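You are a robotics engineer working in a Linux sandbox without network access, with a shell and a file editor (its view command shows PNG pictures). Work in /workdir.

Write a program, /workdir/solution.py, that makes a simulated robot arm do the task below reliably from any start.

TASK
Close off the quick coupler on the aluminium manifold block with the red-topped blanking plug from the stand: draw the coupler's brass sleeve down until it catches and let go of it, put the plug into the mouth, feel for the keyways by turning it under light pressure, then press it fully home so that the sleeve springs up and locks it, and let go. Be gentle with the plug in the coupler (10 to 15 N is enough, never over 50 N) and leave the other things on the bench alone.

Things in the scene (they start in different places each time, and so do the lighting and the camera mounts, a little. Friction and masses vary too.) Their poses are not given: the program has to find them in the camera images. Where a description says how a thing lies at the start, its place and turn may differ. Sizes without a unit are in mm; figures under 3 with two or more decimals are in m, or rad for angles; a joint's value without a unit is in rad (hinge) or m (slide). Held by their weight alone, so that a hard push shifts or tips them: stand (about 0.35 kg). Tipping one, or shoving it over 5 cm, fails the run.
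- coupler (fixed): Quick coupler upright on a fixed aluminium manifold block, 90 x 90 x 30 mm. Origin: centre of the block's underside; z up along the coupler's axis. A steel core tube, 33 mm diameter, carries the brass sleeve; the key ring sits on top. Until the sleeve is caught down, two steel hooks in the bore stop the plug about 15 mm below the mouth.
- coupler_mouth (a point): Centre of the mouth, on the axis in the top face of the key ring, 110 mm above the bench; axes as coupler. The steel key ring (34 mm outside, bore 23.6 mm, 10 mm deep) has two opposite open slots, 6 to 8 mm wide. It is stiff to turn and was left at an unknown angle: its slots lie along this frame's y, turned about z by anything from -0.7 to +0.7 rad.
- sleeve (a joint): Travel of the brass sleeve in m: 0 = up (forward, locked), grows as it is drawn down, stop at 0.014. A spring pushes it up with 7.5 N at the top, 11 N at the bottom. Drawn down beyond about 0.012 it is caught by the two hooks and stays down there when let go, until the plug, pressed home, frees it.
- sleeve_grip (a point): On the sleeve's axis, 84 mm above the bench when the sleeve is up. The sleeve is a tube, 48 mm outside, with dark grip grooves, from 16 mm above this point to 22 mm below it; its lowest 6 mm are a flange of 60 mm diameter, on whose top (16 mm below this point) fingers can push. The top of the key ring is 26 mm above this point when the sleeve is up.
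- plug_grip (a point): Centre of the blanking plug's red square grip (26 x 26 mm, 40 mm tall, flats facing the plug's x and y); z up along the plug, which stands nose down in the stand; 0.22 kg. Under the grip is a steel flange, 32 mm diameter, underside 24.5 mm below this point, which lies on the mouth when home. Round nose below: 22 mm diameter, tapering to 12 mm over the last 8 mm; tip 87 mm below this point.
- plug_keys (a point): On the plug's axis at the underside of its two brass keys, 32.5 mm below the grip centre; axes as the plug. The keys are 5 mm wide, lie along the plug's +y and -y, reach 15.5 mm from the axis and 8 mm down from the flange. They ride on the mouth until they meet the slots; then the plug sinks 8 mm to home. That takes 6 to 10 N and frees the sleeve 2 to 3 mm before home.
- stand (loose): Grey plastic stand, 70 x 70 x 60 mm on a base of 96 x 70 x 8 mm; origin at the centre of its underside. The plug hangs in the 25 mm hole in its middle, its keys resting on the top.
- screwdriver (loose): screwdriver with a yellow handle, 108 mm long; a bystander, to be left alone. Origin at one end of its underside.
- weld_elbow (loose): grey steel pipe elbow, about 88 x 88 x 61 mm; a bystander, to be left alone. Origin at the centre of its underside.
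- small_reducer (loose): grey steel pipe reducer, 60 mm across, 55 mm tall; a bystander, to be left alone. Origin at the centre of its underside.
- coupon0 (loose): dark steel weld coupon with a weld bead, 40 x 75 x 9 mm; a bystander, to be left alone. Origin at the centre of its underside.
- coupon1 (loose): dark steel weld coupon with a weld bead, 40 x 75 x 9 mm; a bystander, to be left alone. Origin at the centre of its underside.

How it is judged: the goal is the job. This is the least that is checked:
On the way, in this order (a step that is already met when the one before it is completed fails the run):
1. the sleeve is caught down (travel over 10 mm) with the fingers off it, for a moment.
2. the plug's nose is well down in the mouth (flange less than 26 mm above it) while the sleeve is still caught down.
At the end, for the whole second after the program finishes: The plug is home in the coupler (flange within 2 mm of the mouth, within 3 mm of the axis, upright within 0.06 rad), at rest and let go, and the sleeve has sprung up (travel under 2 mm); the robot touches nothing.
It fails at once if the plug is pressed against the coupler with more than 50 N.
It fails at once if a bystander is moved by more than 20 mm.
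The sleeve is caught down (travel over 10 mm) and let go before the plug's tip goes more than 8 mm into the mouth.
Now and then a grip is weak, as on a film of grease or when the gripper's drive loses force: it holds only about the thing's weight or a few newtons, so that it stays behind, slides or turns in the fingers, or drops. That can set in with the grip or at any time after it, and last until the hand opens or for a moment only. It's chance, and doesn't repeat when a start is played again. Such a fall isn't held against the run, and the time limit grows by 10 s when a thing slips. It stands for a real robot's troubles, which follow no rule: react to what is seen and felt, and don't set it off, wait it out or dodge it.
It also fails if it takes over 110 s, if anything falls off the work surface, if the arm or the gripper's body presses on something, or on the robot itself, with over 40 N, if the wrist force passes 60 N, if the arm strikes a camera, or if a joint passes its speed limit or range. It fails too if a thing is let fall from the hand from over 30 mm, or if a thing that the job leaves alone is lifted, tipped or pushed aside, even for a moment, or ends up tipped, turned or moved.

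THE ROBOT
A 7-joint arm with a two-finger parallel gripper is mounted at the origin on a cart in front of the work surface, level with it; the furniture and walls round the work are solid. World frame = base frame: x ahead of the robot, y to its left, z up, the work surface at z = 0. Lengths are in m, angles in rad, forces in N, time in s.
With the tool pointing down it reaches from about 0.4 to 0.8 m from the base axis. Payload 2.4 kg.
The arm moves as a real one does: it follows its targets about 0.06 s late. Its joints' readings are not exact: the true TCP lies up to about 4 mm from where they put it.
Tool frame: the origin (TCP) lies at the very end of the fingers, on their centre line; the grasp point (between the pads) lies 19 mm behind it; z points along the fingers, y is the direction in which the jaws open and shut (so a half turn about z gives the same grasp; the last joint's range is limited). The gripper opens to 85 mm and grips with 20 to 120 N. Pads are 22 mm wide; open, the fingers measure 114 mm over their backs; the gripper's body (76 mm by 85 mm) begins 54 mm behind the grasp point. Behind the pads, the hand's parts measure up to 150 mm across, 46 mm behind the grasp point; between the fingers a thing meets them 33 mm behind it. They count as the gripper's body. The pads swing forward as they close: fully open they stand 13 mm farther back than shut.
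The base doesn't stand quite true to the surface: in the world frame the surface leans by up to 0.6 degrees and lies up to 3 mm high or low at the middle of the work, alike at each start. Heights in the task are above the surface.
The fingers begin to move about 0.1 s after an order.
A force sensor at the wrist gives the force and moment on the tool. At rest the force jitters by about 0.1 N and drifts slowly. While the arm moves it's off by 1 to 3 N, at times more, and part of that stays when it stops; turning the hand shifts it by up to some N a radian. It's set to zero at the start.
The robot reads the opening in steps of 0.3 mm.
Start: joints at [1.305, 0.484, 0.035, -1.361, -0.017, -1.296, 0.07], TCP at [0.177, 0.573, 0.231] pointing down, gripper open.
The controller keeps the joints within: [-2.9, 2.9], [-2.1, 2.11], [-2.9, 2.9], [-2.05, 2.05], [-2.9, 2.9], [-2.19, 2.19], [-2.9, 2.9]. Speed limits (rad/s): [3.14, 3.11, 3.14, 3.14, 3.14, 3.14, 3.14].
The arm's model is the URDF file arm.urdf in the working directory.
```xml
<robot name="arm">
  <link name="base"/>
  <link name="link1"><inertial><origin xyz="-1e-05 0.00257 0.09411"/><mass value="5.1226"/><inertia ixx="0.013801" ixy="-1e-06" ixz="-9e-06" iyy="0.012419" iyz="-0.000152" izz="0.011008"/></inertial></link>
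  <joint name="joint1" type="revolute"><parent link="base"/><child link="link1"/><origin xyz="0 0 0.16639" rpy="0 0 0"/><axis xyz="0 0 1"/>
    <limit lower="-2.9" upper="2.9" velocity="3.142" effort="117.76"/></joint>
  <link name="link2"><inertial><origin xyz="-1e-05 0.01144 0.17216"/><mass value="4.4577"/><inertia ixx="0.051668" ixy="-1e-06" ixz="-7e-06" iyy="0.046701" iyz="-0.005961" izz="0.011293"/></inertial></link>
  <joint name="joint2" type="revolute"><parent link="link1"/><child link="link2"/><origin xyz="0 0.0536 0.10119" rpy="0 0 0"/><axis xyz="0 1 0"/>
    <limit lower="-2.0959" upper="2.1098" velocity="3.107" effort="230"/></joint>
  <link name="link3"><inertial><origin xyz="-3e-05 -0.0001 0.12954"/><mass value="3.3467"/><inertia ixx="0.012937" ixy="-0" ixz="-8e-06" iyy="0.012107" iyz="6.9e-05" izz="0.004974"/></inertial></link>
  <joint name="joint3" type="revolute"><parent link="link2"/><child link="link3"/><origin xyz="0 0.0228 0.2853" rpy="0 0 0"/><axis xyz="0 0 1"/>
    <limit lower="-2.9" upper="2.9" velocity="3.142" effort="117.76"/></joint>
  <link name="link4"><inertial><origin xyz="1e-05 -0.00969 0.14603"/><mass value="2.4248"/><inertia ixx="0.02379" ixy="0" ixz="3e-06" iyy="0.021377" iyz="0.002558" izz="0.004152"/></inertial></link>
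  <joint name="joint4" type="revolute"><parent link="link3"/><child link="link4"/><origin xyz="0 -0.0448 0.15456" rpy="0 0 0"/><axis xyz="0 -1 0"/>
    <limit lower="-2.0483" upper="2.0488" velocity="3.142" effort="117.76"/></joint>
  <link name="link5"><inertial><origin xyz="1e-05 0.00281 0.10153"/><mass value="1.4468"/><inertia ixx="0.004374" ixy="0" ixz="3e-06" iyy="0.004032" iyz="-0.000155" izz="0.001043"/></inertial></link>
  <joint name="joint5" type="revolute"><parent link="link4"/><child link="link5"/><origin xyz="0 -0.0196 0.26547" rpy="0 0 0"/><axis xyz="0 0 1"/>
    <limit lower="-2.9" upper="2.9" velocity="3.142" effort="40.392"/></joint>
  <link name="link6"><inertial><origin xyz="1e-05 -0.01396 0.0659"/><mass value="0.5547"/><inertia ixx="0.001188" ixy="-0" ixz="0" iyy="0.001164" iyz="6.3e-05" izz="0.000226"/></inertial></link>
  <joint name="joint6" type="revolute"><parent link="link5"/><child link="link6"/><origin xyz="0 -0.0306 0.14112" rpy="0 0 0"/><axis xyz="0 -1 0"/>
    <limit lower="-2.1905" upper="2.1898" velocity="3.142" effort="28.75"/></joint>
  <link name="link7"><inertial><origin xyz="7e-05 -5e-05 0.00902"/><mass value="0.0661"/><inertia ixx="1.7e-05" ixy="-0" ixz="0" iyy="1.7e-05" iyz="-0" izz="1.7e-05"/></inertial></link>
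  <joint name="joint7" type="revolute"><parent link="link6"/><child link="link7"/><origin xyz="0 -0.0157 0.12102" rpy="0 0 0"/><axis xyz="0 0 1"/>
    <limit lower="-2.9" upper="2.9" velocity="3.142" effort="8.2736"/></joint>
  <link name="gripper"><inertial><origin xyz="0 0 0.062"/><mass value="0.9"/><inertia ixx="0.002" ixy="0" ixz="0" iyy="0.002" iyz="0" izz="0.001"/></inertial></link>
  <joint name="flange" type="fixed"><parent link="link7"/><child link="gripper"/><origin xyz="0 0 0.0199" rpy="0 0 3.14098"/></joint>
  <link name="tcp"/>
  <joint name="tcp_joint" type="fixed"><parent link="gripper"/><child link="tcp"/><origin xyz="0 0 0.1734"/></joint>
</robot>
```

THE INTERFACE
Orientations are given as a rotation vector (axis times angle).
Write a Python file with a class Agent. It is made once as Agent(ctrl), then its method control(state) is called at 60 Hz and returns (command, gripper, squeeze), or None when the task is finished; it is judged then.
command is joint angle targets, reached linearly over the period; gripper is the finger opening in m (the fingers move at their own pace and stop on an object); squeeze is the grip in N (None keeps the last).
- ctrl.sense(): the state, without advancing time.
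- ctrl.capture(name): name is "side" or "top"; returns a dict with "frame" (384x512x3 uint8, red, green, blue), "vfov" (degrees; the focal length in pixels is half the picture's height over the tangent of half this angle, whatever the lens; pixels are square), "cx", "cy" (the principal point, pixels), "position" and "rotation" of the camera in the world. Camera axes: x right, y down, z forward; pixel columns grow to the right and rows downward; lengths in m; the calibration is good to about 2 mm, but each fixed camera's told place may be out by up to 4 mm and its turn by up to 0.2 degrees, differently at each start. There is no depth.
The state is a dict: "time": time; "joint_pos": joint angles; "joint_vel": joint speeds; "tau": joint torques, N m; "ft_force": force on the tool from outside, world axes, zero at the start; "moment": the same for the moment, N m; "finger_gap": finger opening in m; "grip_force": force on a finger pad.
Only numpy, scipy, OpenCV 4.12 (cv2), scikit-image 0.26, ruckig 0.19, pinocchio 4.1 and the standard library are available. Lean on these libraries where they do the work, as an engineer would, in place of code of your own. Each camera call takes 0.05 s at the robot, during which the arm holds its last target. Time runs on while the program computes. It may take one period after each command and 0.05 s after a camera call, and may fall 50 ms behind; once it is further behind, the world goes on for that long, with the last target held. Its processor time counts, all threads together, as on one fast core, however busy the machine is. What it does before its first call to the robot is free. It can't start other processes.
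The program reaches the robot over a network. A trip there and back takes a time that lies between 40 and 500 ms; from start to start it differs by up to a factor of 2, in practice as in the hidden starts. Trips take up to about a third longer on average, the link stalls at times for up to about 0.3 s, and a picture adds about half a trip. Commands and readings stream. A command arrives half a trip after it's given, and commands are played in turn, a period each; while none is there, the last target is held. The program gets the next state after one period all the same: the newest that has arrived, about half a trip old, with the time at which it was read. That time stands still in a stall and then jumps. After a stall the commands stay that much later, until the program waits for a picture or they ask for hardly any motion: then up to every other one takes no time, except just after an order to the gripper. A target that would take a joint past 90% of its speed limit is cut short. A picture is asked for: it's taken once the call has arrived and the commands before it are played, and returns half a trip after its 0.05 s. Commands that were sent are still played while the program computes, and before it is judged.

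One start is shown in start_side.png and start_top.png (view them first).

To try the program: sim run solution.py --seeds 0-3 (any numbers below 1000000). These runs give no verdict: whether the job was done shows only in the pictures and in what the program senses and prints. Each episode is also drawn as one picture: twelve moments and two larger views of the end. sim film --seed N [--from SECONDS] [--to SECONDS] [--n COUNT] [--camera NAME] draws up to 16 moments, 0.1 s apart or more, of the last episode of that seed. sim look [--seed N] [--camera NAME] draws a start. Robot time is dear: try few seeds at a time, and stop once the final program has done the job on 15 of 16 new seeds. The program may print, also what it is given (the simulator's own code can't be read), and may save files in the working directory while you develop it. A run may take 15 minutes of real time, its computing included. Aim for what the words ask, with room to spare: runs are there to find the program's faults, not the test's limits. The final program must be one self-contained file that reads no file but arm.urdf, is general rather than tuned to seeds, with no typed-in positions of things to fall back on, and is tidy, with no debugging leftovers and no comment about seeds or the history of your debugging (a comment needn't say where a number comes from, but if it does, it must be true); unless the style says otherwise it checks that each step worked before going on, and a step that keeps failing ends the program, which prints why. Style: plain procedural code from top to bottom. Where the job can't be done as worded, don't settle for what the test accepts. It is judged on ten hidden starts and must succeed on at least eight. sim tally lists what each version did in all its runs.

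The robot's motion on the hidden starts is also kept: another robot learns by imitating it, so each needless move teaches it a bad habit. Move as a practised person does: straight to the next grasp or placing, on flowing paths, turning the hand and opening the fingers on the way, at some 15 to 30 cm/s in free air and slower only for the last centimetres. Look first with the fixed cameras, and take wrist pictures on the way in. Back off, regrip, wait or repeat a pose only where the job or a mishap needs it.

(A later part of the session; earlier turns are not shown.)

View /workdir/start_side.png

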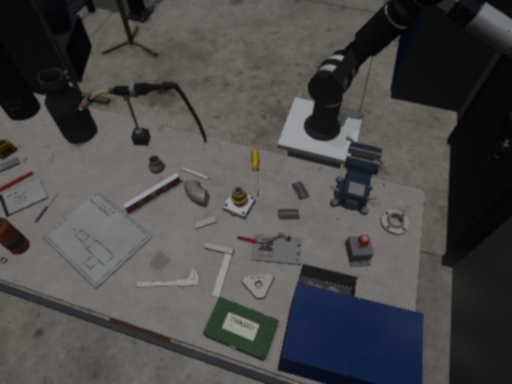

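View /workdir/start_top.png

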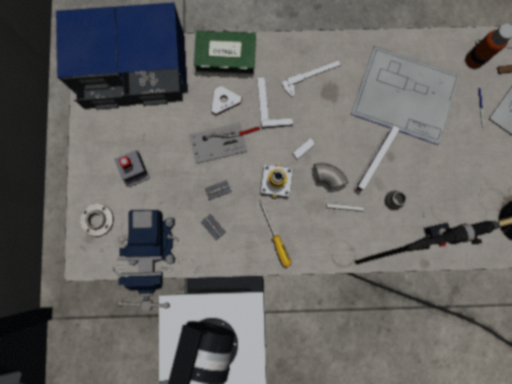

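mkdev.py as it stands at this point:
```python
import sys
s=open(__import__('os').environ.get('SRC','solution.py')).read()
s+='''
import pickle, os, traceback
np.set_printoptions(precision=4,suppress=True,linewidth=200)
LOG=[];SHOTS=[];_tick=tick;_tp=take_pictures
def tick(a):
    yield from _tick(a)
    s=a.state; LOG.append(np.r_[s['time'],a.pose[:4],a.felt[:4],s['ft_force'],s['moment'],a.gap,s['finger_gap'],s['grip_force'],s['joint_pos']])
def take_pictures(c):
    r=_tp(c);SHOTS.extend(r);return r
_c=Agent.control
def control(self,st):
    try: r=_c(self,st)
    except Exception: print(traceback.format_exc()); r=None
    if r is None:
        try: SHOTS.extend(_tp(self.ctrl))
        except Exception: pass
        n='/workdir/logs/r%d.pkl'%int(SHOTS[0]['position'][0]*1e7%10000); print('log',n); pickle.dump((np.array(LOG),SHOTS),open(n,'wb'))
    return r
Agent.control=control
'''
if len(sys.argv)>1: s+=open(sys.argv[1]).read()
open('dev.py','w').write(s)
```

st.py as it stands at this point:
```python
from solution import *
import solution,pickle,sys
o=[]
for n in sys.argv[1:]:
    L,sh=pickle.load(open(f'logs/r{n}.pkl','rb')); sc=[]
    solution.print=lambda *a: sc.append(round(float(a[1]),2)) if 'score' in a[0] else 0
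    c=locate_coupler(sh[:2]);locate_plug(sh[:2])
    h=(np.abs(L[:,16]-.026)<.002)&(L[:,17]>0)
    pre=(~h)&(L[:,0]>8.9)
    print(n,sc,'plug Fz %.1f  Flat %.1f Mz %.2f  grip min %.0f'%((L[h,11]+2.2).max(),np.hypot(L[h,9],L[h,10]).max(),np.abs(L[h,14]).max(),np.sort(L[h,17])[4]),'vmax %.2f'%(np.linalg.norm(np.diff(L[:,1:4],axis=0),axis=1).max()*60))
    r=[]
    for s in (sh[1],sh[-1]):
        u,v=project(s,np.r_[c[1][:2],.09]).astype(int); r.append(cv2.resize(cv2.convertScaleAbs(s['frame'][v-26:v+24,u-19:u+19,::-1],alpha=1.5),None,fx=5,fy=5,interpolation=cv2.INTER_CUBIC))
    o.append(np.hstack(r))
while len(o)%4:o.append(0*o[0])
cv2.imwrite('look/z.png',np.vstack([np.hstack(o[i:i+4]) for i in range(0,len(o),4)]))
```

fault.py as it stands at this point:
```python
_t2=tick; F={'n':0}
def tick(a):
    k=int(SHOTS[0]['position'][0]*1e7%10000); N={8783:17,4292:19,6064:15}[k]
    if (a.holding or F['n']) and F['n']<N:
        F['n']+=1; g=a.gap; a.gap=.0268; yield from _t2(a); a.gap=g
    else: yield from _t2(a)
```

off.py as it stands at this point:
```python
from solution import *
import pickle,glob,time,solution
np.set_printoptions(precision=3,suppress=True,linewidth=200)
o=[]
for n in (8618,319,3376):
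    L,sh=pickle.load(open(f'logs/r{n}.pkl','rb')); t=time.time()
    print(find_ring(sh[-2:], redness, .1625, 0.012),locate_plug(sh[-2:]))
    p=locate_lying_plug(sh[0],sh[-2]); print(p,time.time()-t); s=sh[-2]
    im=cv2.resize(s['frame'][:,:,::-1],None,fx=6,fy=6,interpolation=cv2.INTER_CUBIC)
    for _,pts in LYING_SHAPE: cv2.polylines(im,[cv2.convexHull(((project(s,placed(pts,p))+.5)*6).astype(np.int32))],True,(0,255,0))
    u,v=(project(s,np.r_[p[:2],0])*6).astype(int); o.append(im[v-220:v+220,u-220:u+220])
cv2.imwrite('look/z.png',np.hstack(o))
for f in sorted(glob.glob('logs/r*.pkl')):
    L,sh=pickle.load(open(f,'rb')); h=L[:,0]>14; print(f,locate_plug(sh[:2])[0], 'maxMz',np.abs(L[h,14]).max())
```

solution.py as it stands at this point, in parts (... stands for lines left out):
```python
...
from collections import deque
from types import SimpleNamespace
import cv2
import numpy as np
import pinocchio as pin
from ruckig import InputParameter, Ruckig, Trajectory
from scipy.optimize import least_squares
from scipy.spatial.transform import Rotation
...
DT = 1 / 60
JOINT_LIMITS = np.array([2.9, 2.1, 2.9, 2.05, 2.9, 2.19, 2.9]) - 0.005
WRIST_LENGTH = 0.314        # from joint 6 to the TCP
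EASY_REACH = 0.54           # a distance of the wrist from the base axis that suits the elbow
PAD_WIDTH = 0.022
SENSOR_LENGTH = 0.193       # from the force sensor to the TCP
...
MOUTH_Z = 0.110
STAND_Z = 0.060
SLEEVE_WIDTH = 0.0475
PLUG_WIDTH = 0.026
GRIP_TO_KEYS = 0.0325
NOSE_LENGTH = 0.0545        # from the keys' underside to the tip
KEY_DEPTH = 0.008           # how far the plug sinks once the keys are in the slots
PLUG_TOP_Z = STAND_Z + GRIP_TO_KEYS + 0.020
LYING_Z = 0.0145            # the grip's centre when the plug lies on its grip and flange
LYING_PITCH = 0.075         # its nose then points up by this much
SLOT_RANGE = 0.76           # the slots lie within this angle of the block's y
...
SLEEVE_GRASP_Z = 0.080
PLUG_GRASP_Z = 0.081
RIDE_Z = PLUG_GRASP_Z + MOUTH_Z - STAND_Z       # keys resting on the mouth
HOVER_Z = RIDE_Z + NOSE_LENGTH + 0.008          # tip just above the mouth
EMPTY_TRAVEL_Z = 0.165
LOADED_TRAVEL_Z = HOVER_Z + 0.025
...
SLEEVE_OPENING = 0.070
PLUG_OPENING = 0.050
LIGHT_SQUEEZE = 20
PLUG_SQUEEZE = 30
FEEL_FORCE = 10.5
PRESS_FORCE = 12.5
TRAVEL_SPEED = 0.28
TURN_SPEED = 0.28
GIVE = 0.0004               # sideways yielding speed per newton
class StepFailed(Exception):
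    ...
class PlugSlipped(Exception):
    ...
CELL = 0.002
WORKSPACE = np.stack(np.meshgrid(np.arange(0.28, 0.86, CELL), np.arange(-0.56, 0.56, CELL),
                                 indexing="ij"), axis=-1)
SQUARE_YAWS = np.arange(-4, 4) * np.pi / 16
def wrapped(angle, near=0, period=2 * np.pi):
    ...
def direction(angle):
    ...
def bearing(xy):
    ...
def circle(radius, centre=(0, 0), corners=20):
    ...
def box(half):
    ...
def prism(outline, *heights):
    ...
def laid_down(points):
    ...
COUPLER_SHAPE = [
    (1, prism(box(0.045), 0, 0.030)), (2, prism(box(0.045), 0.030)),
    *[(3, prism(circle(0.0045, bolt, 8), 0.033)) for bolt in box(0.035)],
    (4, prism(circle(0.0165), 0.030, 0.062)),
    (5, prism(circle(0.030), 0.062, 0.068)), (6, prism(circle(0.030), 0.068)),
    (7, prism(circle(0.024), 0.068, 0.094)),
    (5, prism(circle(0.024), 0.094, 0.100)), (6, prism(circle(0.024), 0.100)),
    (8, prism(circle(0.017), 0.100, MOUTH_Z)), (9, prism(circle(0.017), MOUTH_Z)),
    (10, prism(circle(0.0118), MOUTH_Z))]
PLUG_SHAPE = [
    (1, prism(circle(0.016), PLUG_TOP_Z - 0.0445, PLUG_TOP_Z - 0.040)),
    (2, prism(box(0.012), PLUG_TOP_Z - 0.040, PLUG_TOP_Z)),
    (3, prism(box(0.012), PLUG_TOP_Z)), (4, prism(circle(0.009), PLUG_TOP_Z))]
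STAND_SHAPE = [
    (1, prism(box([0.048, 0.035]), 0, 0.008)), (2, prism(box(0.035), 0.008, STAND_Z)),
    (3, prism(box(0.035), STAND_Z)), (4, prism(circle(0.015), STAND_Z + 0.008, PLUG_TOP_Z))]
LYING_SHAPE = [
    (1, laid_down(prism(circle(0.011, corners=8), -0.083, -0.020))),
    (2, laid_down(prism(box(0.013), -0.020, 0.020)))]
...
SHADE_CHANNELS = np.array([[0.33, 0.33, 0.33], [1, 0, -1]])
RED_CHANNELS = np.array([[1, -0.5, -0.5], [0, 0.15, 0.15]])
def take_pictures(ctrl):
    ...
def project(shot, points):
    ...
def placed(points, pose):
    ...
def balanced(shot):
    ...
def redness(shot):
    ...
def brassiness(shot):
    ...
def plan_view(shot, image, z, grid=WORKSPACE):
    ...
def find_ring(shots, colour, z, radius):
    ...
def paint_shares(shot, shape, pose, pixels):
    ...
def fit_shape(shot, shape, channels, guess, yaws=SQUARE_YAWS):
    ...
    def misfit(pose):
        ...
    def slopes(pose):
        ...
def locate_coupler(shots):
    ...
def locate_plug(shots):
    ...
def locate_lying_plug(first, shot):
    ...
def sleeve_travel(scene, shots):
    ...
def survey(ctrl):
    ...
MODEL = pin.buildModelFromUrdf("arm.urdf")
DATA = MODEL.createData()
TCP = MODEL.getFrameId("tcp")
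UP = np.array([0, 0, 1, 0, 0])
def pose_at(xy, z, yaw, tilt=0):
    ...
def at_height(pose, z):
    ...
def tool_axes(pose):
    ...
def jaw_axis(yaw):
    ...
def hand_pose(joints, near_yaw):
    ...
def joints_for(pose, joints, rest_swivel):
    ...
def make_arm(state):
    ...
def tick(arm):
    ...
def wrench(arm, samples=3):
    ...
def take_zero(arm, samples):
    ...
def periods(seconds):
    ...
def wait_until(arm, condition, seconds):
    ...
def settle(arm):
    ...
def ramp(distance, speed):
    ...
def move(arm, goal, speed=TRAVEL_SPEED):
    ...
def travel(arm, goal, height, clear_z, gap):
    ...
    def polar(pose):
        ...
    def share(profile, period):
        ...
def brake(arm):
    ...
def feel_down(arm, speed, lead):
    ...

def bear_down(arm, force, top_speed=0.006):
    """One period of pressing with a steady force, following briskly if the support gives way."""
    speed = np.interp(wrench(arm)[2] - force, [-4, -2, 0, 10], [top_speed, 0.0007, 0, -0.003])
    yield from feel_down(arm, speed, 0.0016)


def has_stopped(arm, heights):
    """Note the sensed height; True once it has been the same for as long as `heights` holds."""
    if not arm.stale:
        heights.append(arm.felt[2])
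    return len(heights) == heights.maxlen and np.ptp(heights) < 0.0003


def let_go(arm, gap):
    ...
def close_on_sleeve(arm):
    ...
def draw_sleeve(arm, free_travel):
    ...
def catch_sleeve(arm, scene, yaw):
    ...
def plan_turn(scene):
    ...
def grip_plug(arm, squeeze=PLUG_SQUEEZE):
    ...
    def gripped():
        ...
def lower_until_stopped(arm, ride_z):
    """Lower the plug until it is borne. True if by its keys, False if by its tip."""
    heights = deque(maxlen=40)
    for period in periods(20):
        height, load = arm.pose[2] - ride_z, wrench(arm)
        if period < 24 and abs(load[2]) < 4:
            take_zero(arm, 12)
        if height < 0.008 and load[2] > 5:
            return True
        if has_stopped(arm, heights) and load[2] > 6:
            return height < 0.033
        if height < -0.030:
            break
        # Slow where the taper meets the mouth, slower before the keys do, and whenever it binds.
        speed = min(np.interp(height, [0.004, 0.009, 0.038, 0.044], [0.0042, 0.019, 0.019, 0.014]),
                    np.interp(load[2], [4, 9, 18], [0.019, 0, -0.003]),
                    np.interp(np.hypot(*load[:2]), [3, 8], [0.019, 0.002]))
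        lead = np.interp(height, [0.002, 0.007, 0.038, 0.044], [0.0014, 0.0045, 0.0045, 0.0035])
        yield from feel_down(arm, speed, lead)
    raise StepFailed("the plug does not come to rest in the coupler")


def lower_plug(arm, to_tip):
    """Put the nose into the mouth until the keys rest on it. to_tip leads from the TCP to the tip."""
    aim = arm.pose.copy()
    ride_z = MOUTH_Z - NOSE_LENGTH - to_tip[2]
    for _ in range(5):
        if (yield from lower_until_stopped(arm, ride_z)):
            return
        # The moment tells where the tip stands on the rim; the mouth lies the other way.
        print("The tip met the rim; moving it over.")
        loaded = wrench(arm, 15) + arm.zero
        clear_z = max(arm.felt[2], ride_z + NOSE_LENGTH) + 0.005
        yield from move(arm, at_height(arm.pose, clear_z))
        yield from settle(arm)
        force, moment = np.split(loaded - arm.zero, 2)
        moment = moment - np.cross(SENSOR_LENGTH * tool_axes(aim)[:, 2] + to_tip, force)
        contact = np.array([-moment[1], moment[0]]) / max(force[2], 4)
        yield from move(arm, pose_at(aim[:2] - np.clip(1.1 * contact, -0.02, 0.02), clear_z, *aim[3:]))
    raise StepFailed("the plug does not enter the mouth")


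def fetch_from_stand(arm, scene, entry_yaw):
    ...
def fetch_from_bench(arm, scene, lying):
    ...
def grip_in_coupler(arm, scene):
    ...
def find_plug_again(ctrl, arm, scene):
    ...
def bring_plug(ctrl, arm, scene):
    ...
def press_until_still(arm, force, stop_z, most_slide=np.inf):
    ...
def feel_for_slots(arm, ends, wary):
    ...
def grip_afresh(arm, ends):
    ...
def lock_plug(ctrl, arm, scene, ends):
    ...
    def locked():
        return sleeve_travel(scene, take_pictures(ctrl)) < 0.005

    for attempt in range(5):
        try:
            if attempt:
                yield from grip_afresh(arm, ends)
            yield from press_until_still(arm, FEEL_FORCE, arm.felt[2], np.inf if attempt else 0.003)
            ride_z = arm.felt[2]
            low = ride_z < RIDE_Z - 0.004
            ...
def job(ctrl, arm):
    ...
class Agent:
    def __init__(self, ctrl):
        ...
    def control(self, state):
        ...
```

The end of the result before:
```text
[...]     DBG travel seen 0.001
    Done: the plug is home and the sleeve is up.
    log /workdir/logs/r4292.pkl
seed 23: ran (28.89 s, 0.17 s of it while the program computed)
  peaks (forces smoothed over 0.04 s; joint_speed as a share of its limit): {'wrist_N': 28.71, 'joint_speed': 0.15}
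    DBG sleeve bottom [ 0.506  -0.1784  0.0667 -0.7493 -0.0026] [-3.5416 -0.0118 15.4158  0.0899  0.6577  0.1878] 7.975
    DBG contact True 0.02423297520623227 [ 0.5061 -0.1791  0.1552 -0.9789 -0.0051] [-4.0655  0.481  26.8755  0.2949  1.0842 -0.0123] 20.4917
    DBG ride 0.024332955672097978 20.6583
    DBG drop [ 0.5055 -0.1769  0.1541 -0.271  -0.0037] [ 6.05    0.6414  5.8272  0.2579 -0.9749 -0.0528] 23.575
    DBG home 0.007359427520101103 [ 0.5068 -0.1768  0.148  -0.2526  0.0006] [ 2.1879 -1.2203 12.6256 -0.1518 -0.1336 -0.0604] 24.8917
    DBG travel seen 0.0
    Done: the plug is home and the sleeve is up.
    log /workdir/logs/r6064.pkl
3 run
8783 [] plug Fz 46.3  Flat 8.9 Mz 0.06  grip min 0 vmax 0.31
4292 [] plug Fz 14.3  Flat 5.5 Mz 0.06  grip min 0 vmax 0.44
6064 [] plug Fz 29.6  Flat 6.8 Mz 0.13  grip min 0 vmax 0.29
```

```bash
cd /workdir; python3 - <<'E'
s=open('with_dbg.py').read()
def rep(a,b):
    global s
    assert a in s,a; s=s.replace(a,b)
rep('''def has_stopped(''','''def softness(arm):
    """How far the arm gives under a vertical load, relative to middling reach."""
    return (np.linalg.norm(arm.pose[:2]) / 0.52) ** 2


def has_stopped(''')
rep('''    slow_lead = 0.019 * arm.pose[:2] @ arm.pose[:2]      # the arm is the softer the farther it reaches
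''','')
rep("0.008 if brisk else slow_lead)","0.008 if brisk else 0.005 * softness(arm))")
rep('''        pace = np.interp(height, [0.004, 0.009, 0.038, 0.044, 0.058, 0.066],
                         [0.0042, 0.020, 0.020, 0.015, 0.015, 0.025])
        speed = min(pace, np.interp(load[2], [4, 9, 18], [0.025, 0, -0.003]),
                    np.interp(np.hypot(*load[:2]), [3, 8], [0.025, 0.002]))
''','''        pace = np.interp(height, [0.004, 0.009, 0.038, 0.044, 0.058, 0.066],
                         [0.0042, brisk, brisk, careful, careful, brisk])
        speed = min(pace, np.interp(load[2], [4, 9, 18], [brisk, 0, -0.005]),
                    np.interp(np.hypot(*load[:2]), [3, 8], [brisk, 0.002]))
''')
rep('''    heights = deque(maxlen=40)
''','''    heights = deque(maxlen=40)
    brisk = 0.021 * softness(arm)       # a plug that has slid in the fingers lands early, at this speed
    careful = min(brisk, 0.016)
''')
open('with_dbg.py','w').write(s)
E
sed -i 's/N={8783:17,4292:19,6064:15}\[k\]/N={8783:17,6101:14}[k]/' fault.py
SRC=with_dbg.py python3 mkdev.py fault.py; sim run dev.py --seeds 100,24 | grep -v -e score -e drawn -e printed -e 'stand yaw' -e 'DBG mouth' -e 'sleeve offset' -e 'DBG \['; python3 st.py 8783 6101
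```

```text
seed 100: ran (25.42 s, 0.17 s of it while the program computed)
  peaks (forces smoothed over 0.04 s; joint_speed as a share of its limit): {'wrist_N': 32.26, 'joint_speed': 0.28}
    DBG sleeve bottom [ 0.4255 -0.0316  0.0685  0.4348 -0.0029] [-2.9012  0.0821 16.477   0.1399  0.5925  0.1124] 6.2333
    DBG contact True 0.024603923480325612 [ 0.4261 -0.0308  0.1556  0.4825 -0.0007] [ 0.8762  0.3297  7.6299 -0.0507 -0.1789 -0.0028] 18.0667
    DBG ride 0.024169771968192977 18.2667
    DBG drop [ 0.4258 -0.0304  0.1539 -0.0825 -0.0011] [ 2.0466  0.0832  2.489  -0.0979 -0.4562 -0.0409] 20.75
    DBG home 0.007533303111849771 [ 0.4262 -0.0305  0.1476 -0.1264  0.0001] [-0.0837  0.7562 12.1404  0.0619 -0.0255 -0.017 ] 21.9333
    DBG travel seen 0.0
    Done: the plug is home and the sleeve is up.
    log /workdir/logs/r8783.pkl
seed 24: ran (27.34 s, 0.13 s of it while the program computed)
  peaks (forces smoothed over 0.04 s; joint_speed as a share of its limit): {'wrist_N': 29.6, 'joint_speed': 0.29}
    DBG sleeve bottom [ 0.6355  0.2066  0.0664  0.6019 -0.0042] [-1.8958 -2.3881 14.189  -0.3042  0.4395  0.0293] 6.675
    DBG contact True 0.012378973958092176 [ 0.6342  0.2059  0.1434  0.768  -0.0028] [ 0.7237  0.0796  7.9093 -0.0463  0.067  -0.0044] 17.0583
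    DBG ride 0.01213440665337201 17.225
    DBG drop [ 0.6343  0.2087  0.1419 -0.6475 -0.0014] [ 5.5108  2.6043  3.4712  0.8045 -1.0192  0.0298] 22.625
    DBG home 0.00720540801028105 [ 0.635   0.209   0.1359 -0.662   0.0001] [ 0.8191 -2.0892 11.2656 -0.2785  0.0834  0.0395] 23.775
    DBG travel seen 0.001
    Done: the plug is home and the sleeve is up.
    log /workdir/logs/r6101.pkl
2 run
8783 [] plug Fz 32.6  Flat 5.1 Mz 0.06  grip min 0 vmax 0.31
6101 [] plug Fz 31.3  Flat 6.8 Mz 0.09  grip min 0 vmax 0.31
```

```bash
cd /workdir; python3 - <<'E'
s=''.join(l for l in open('with_dbg.py') if 'print("DBG' not in l)
def rep(a,b):
    global s
    assert a in s,a; s=s.replace(a,b)
rep('''        entered = yield from lower_until_stopped(arm, ride_z)
        if entered:''','''        if (yield from lower_until_stopped(arm, ride_z)):''')
rep('''            z = arm.felt[2]\n''','') if '            z = arm.felt[2]\n' in s else 0
open('solution.py','w').write(s)
E
grep -n -i -e dbg -e seed solution.py; awk 'length>110{print FNR}' solution.py; sim run solution.py --seeds 200-207 | grep -v -e printed
```

```bash
cd /workdir; sim run solution.py --seeds 208-215 | grep -v -e printed; sim tally | tail -3
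```

```text
seed 200: ran (29.77 s, 0.19 s of it while the program computed)
  peaks (forces smoothed over 0.04 s; joint_speed as a share of its limit): {'wrist_N': 25.54, 'joint_speed': 0.16}
    Done: the plug is home and the sleeve is up.
seed 201: ran (29.69 s, 0.18 s of it while the program computed)
  peaks (forces smoothed over 0.04 s; joint_speed as a share of its limit): {'wrist_N': 26.56, 'joint_speed': 0.15}
    The plug slips in the fingers; gripping it afresh.
    Done: the plug is home and the sleeve is up.
seed 202: ran (34.32 s, 0.17 s of it while the program computed)
  peaks (forces smoothed over 0.04 s; joint_speed as a share of its limit): {'wrist_N': 31.99, 'joint_speed': 0.27}
    The sleeve is still down; gripping the plug afresh.
    Done: the plug is home and the sleeve is up.
seed 203: ran (25.27 s, 0.18 s of it while the program computed)
  peaks (forces smoothed over 0.04 s; joint_speed as a share of its limit): {'wrist_N': 25.68, 'joint_speed': 0.22}
    Done: the plug is home and the sleeve is up.
seed 204: ran (26.19 s, 0.22 s of it while the program computed)
  peaks (forces smoothed over 0.04 s; joint_speed as a share of its limit): {'wrist_N': 31.76, 'joint_speed': 0.16}
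    Done: the plug is home and the sleeve is up.
seed 205: ran (31.37 s, 0.17 s of it while the program computed)
  peaks (forces smoothed over 0.04 s; joint_speed as a share of its limit): {'wrist_N': 28.43, 'joint_speed': 0.15}
    Done: the plug is home and the sleeve is up.
seed 206: ran (28.24 s, 0.18 s of it while the program computed)
  peaks (forces smoothed over 0.04 s; joint_speed as a share of its limit): {'wrist_N': 26.51, 'joint_speed': 0.17}
    Done: the plug is home and the sleeve is up.
seed 207: ran (26.59 s, 0.17 s of it while the program computed)
  peaks (forces smoothed over 0.04 s; joint_speed as a share of its limit): {'wrist_N': 23.54, 'joint_speed': 0.18}
    Done: the plug is home and the sleeve is up.
seed 200 drawn, picture: /workdir/pics/film_62_200.png
seed 201 drawn, picture: /workdir/pics/film_62_201.png
seed 202 drawn, picture: /workdir/pics/film_62_202.png
seed 203 drawn, picture: /workdir/pics/film_62_203.png
seed 204 drawn, picture: /workdir/pics/film_62_204.png
seed 205 drawn, picture: /workdir/pics/film_62_205.png
seed 206 drawn, picture: /workdir/pics/film_62_206.png
seed 207 drawn, picture: /workdir/pics/film_62_207.png
8 run
```

```text
seed 208: ran (28.26 s, 0.18 s of it while the program computed)
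  peaks (forces smoothed over 0.04 s; joint_speed as a share of its limit): {'wrist_N': 22.09, 'joint_speed': 0.17}
    The sleeve is still down; gripping the plug afresh.
    Done: the plug is home and the sleeve is up.
seed 209: ran (26.72 s, 0.19 s of it while the program computed)
  peaks (forces smoothed over 0.04 s; joint_speed as a share of its limit): {'wrist_N': 24.99, 'joint_speed': 0.18}
    Done: the plug is home and the sleeve is up.
seed 210: ran (24.54 s, 0.17 s of it while the program computed)
  peaks (forces smoothed over 0.04 s; joint_speed as a share of its limit): {'wrist_N': 22.41, 'joint_speed': 0.17}
    Done: the plug is home and the sleeve is up.
seed 211: ran (26.57 s, 0.18 s of it while the program computed)
  peaks (forces smoothed over 0.04 s; joint_speed as a share of its limit): {'wrist_N': 26.38, 'joint_speed': 0.24}
    Done: the plug is home and the sleeve is up.
seed 212: ran (25.07 s, 0.16 s of it while the program computed)
  peaks (forces smoothed over 0.04 s; joint_speed as a share of its limit): {'wrist_N': 25.62, 'joint_speed': 0.17}
    Done: the plug is home and the sleeve is up.
seed 213: ran (27.07 s, 0.16 s of it while the program computed)
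  peaks (forces smoothed over 0.04 s; joint_speed as a share of its limit): {'wrist_N': 25.49, 'joint_speed': 0.27}
    Done: the plug is home and the sleeve is up.
seed 214: ran (30.77 s, 0.15 s of it while the program computed)
  peaks (forces smoothed over 0.04 s; joint_speed as a share of its limit): {'wrist_N': 27.2, 'joint_speed': 0.16}
    Done: the plug is home and the sleeve is up.
seed 215: ran (30.91 s, 0.17 s of it while the program computed)
  peaks (forces smoothed over 0.04 s; joint_speed as a share of its limit): {'wrist_N': 28.14, 'joint_speed': 0.17}
    Done: the plug is home and the sleeve is up.
seed 208 drawn, picture: /workdir/pics/film_70_208.png
seed 209 drawn, picture: /workdir/pics/film_70_209.png
seed 210 drawn, picture: /workdir/pics/film_70_210.png
seed 211 drawn, picture: /workdir/pics/film_70_211.png
seed 212 drawn, picture: /workdir/pics/film_70_212.png
seed 213 drawn, picture: /workdir/pics/film_70_213.png
seed 214 drawn, picture: /workdir/pics/film_70_214.png
seed 215 drawn, picture: /workdir/pics/film_70_215.png
8 run
version 14, dev.py: 3 runs, on seeds 20,23,100; peak wrist force 44 N, highest fall 0 mm, largest shift of a thing to be left alone 0 mm
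version 15, dev.py: 2 runs, on seeds 24,100; peak wrist force 32 N, highest fall 0 mm, largest shift of a thing to be left alone 0 mm
version 16, solution.py as it stands: 16 runs, on seeds 200-215; peak wrist force 32 N, highest fall 0 mm, largest shift of a thing to be left alone 2 mm
```

```bash
cd /workdir; python3 - <<'E'
import cv2,glob,numpy as np
o=[]
for f in sorted(glob.glob('pics/film_*_2[01][0-9].png'),key=lambda f:f[-7:]):
    im=cv2.imread(f)[675:,600:]; g=im.astype(np.float32); b,gg,r=cv2.split(g)
    y=cv2.blur(np.clip((gg-b)/(r+40)-.15,0,1),(17,17)); red=cv2.blur(np.clip((r-gg-2*abs(gg-b))/(r+40),0,1),(11,11))
    s=y*np.roll(cv2.dilate(red,np.ones((9,15))),18,0); s[:170]=0;s[:,:240]=0; v,u=np.unravel_index(s.argmax(),s.shape)
    c=cv2.resize(cv2.convertScaleAbs(im[v-48:v+27,u-37:u+38],alpha=1.2),(375,375),interpolation=cv2.INTER_CUBIC); cv2.putText(c,f[-7:-4],(5,22),0,.8,(255,0,0),2); o.append(c)
cv2.imwrite('look/z.png',np.vstack([np.hstack(o[i:i+4]) for i in range(0,16,4)]))
E
mkdir -p dev_scratch; mv grab.py exp1.py exp2.py vis.py v.py v2.py v3.py shape.py pl.py st.py off.py kin.py mkdev.py dev.py drop.py fault.py with_dbg.py clean.py data logs dev_scratch/; ls; sim tally | tail -1
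```

View /workdir/look/z.png

```text
arm.urdf
dev_scratch
look
pics
solution.py
start_side.png
start_top.png
version 16, solution.py as it stands: 16 runs, on seeds 200-215; peak wrist force 32 N, highest fall 0 mm, largest shift of a thing to be left alone 2 mm
```

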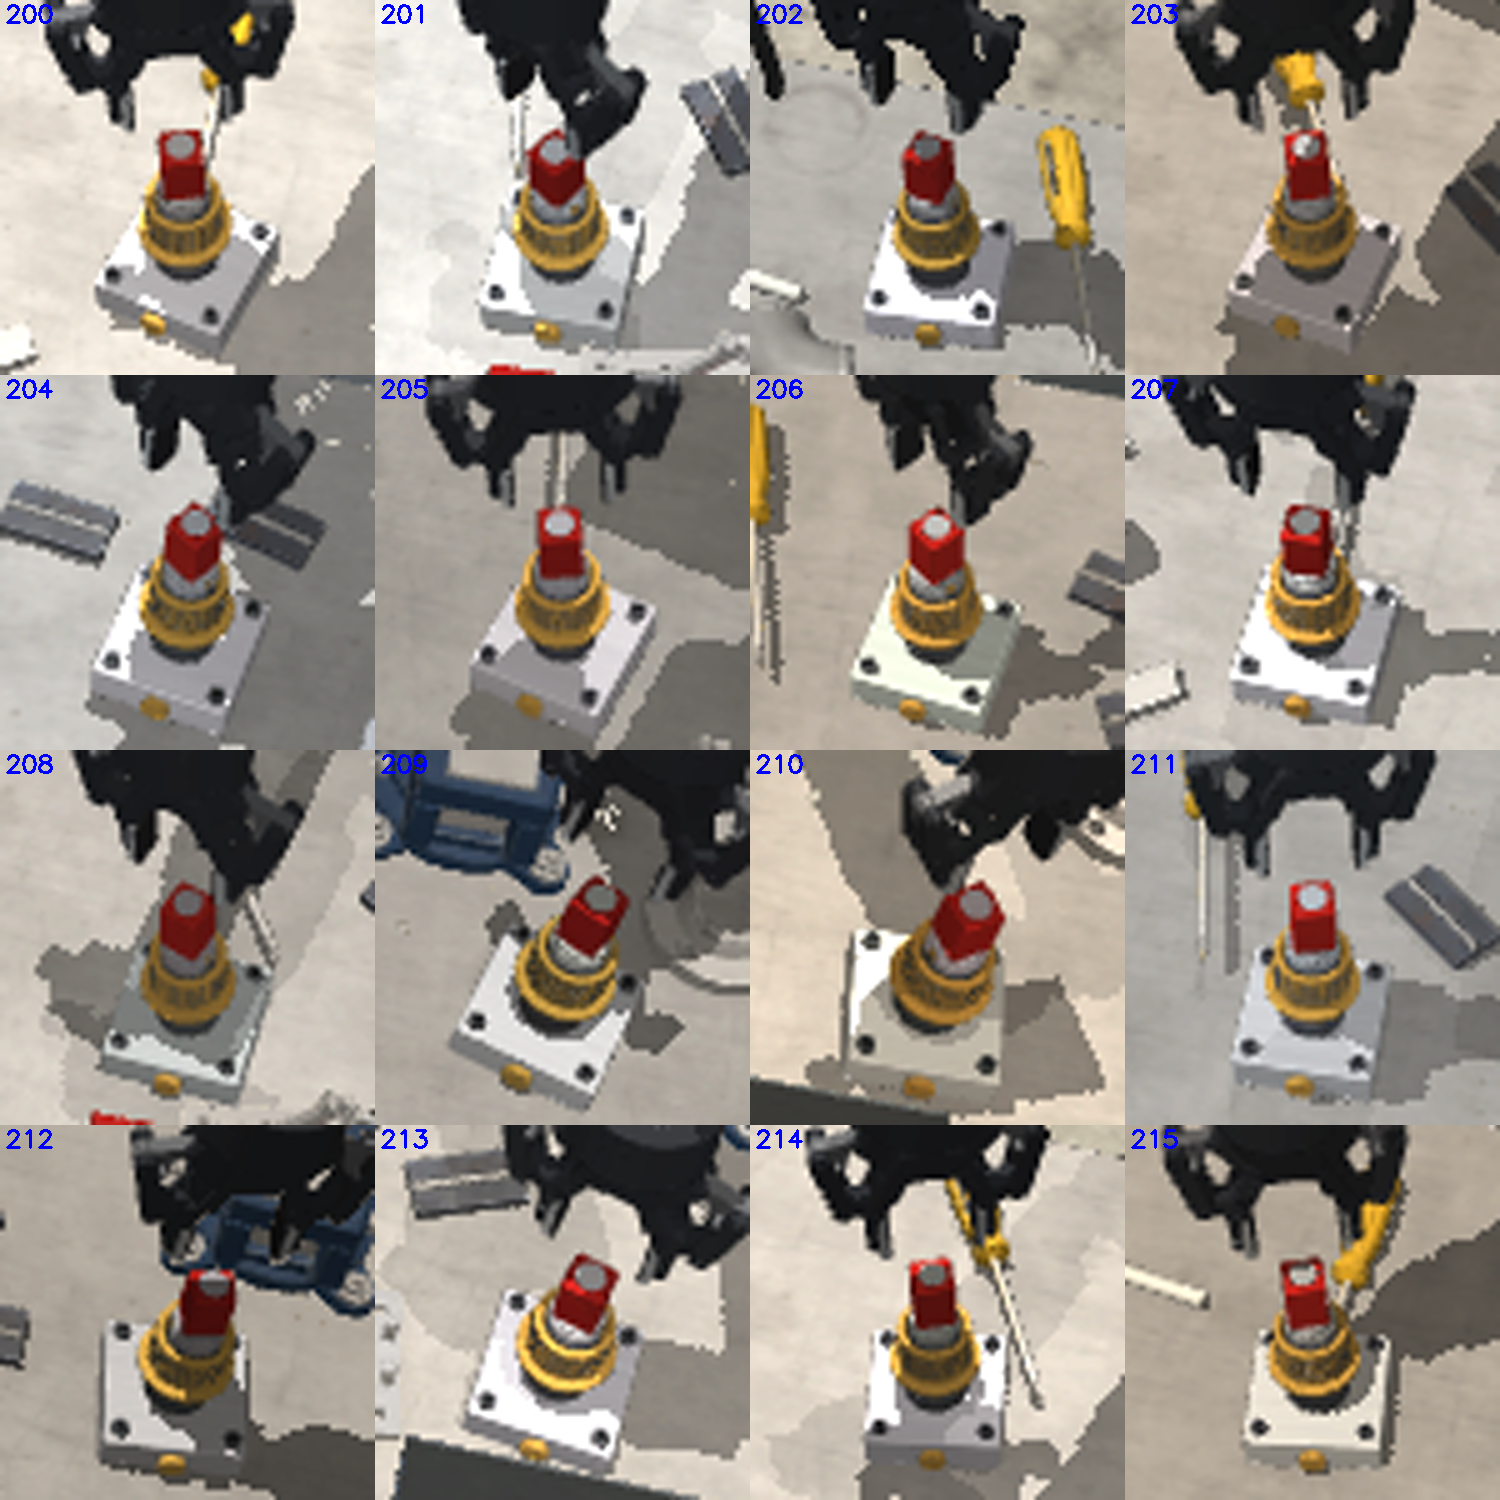

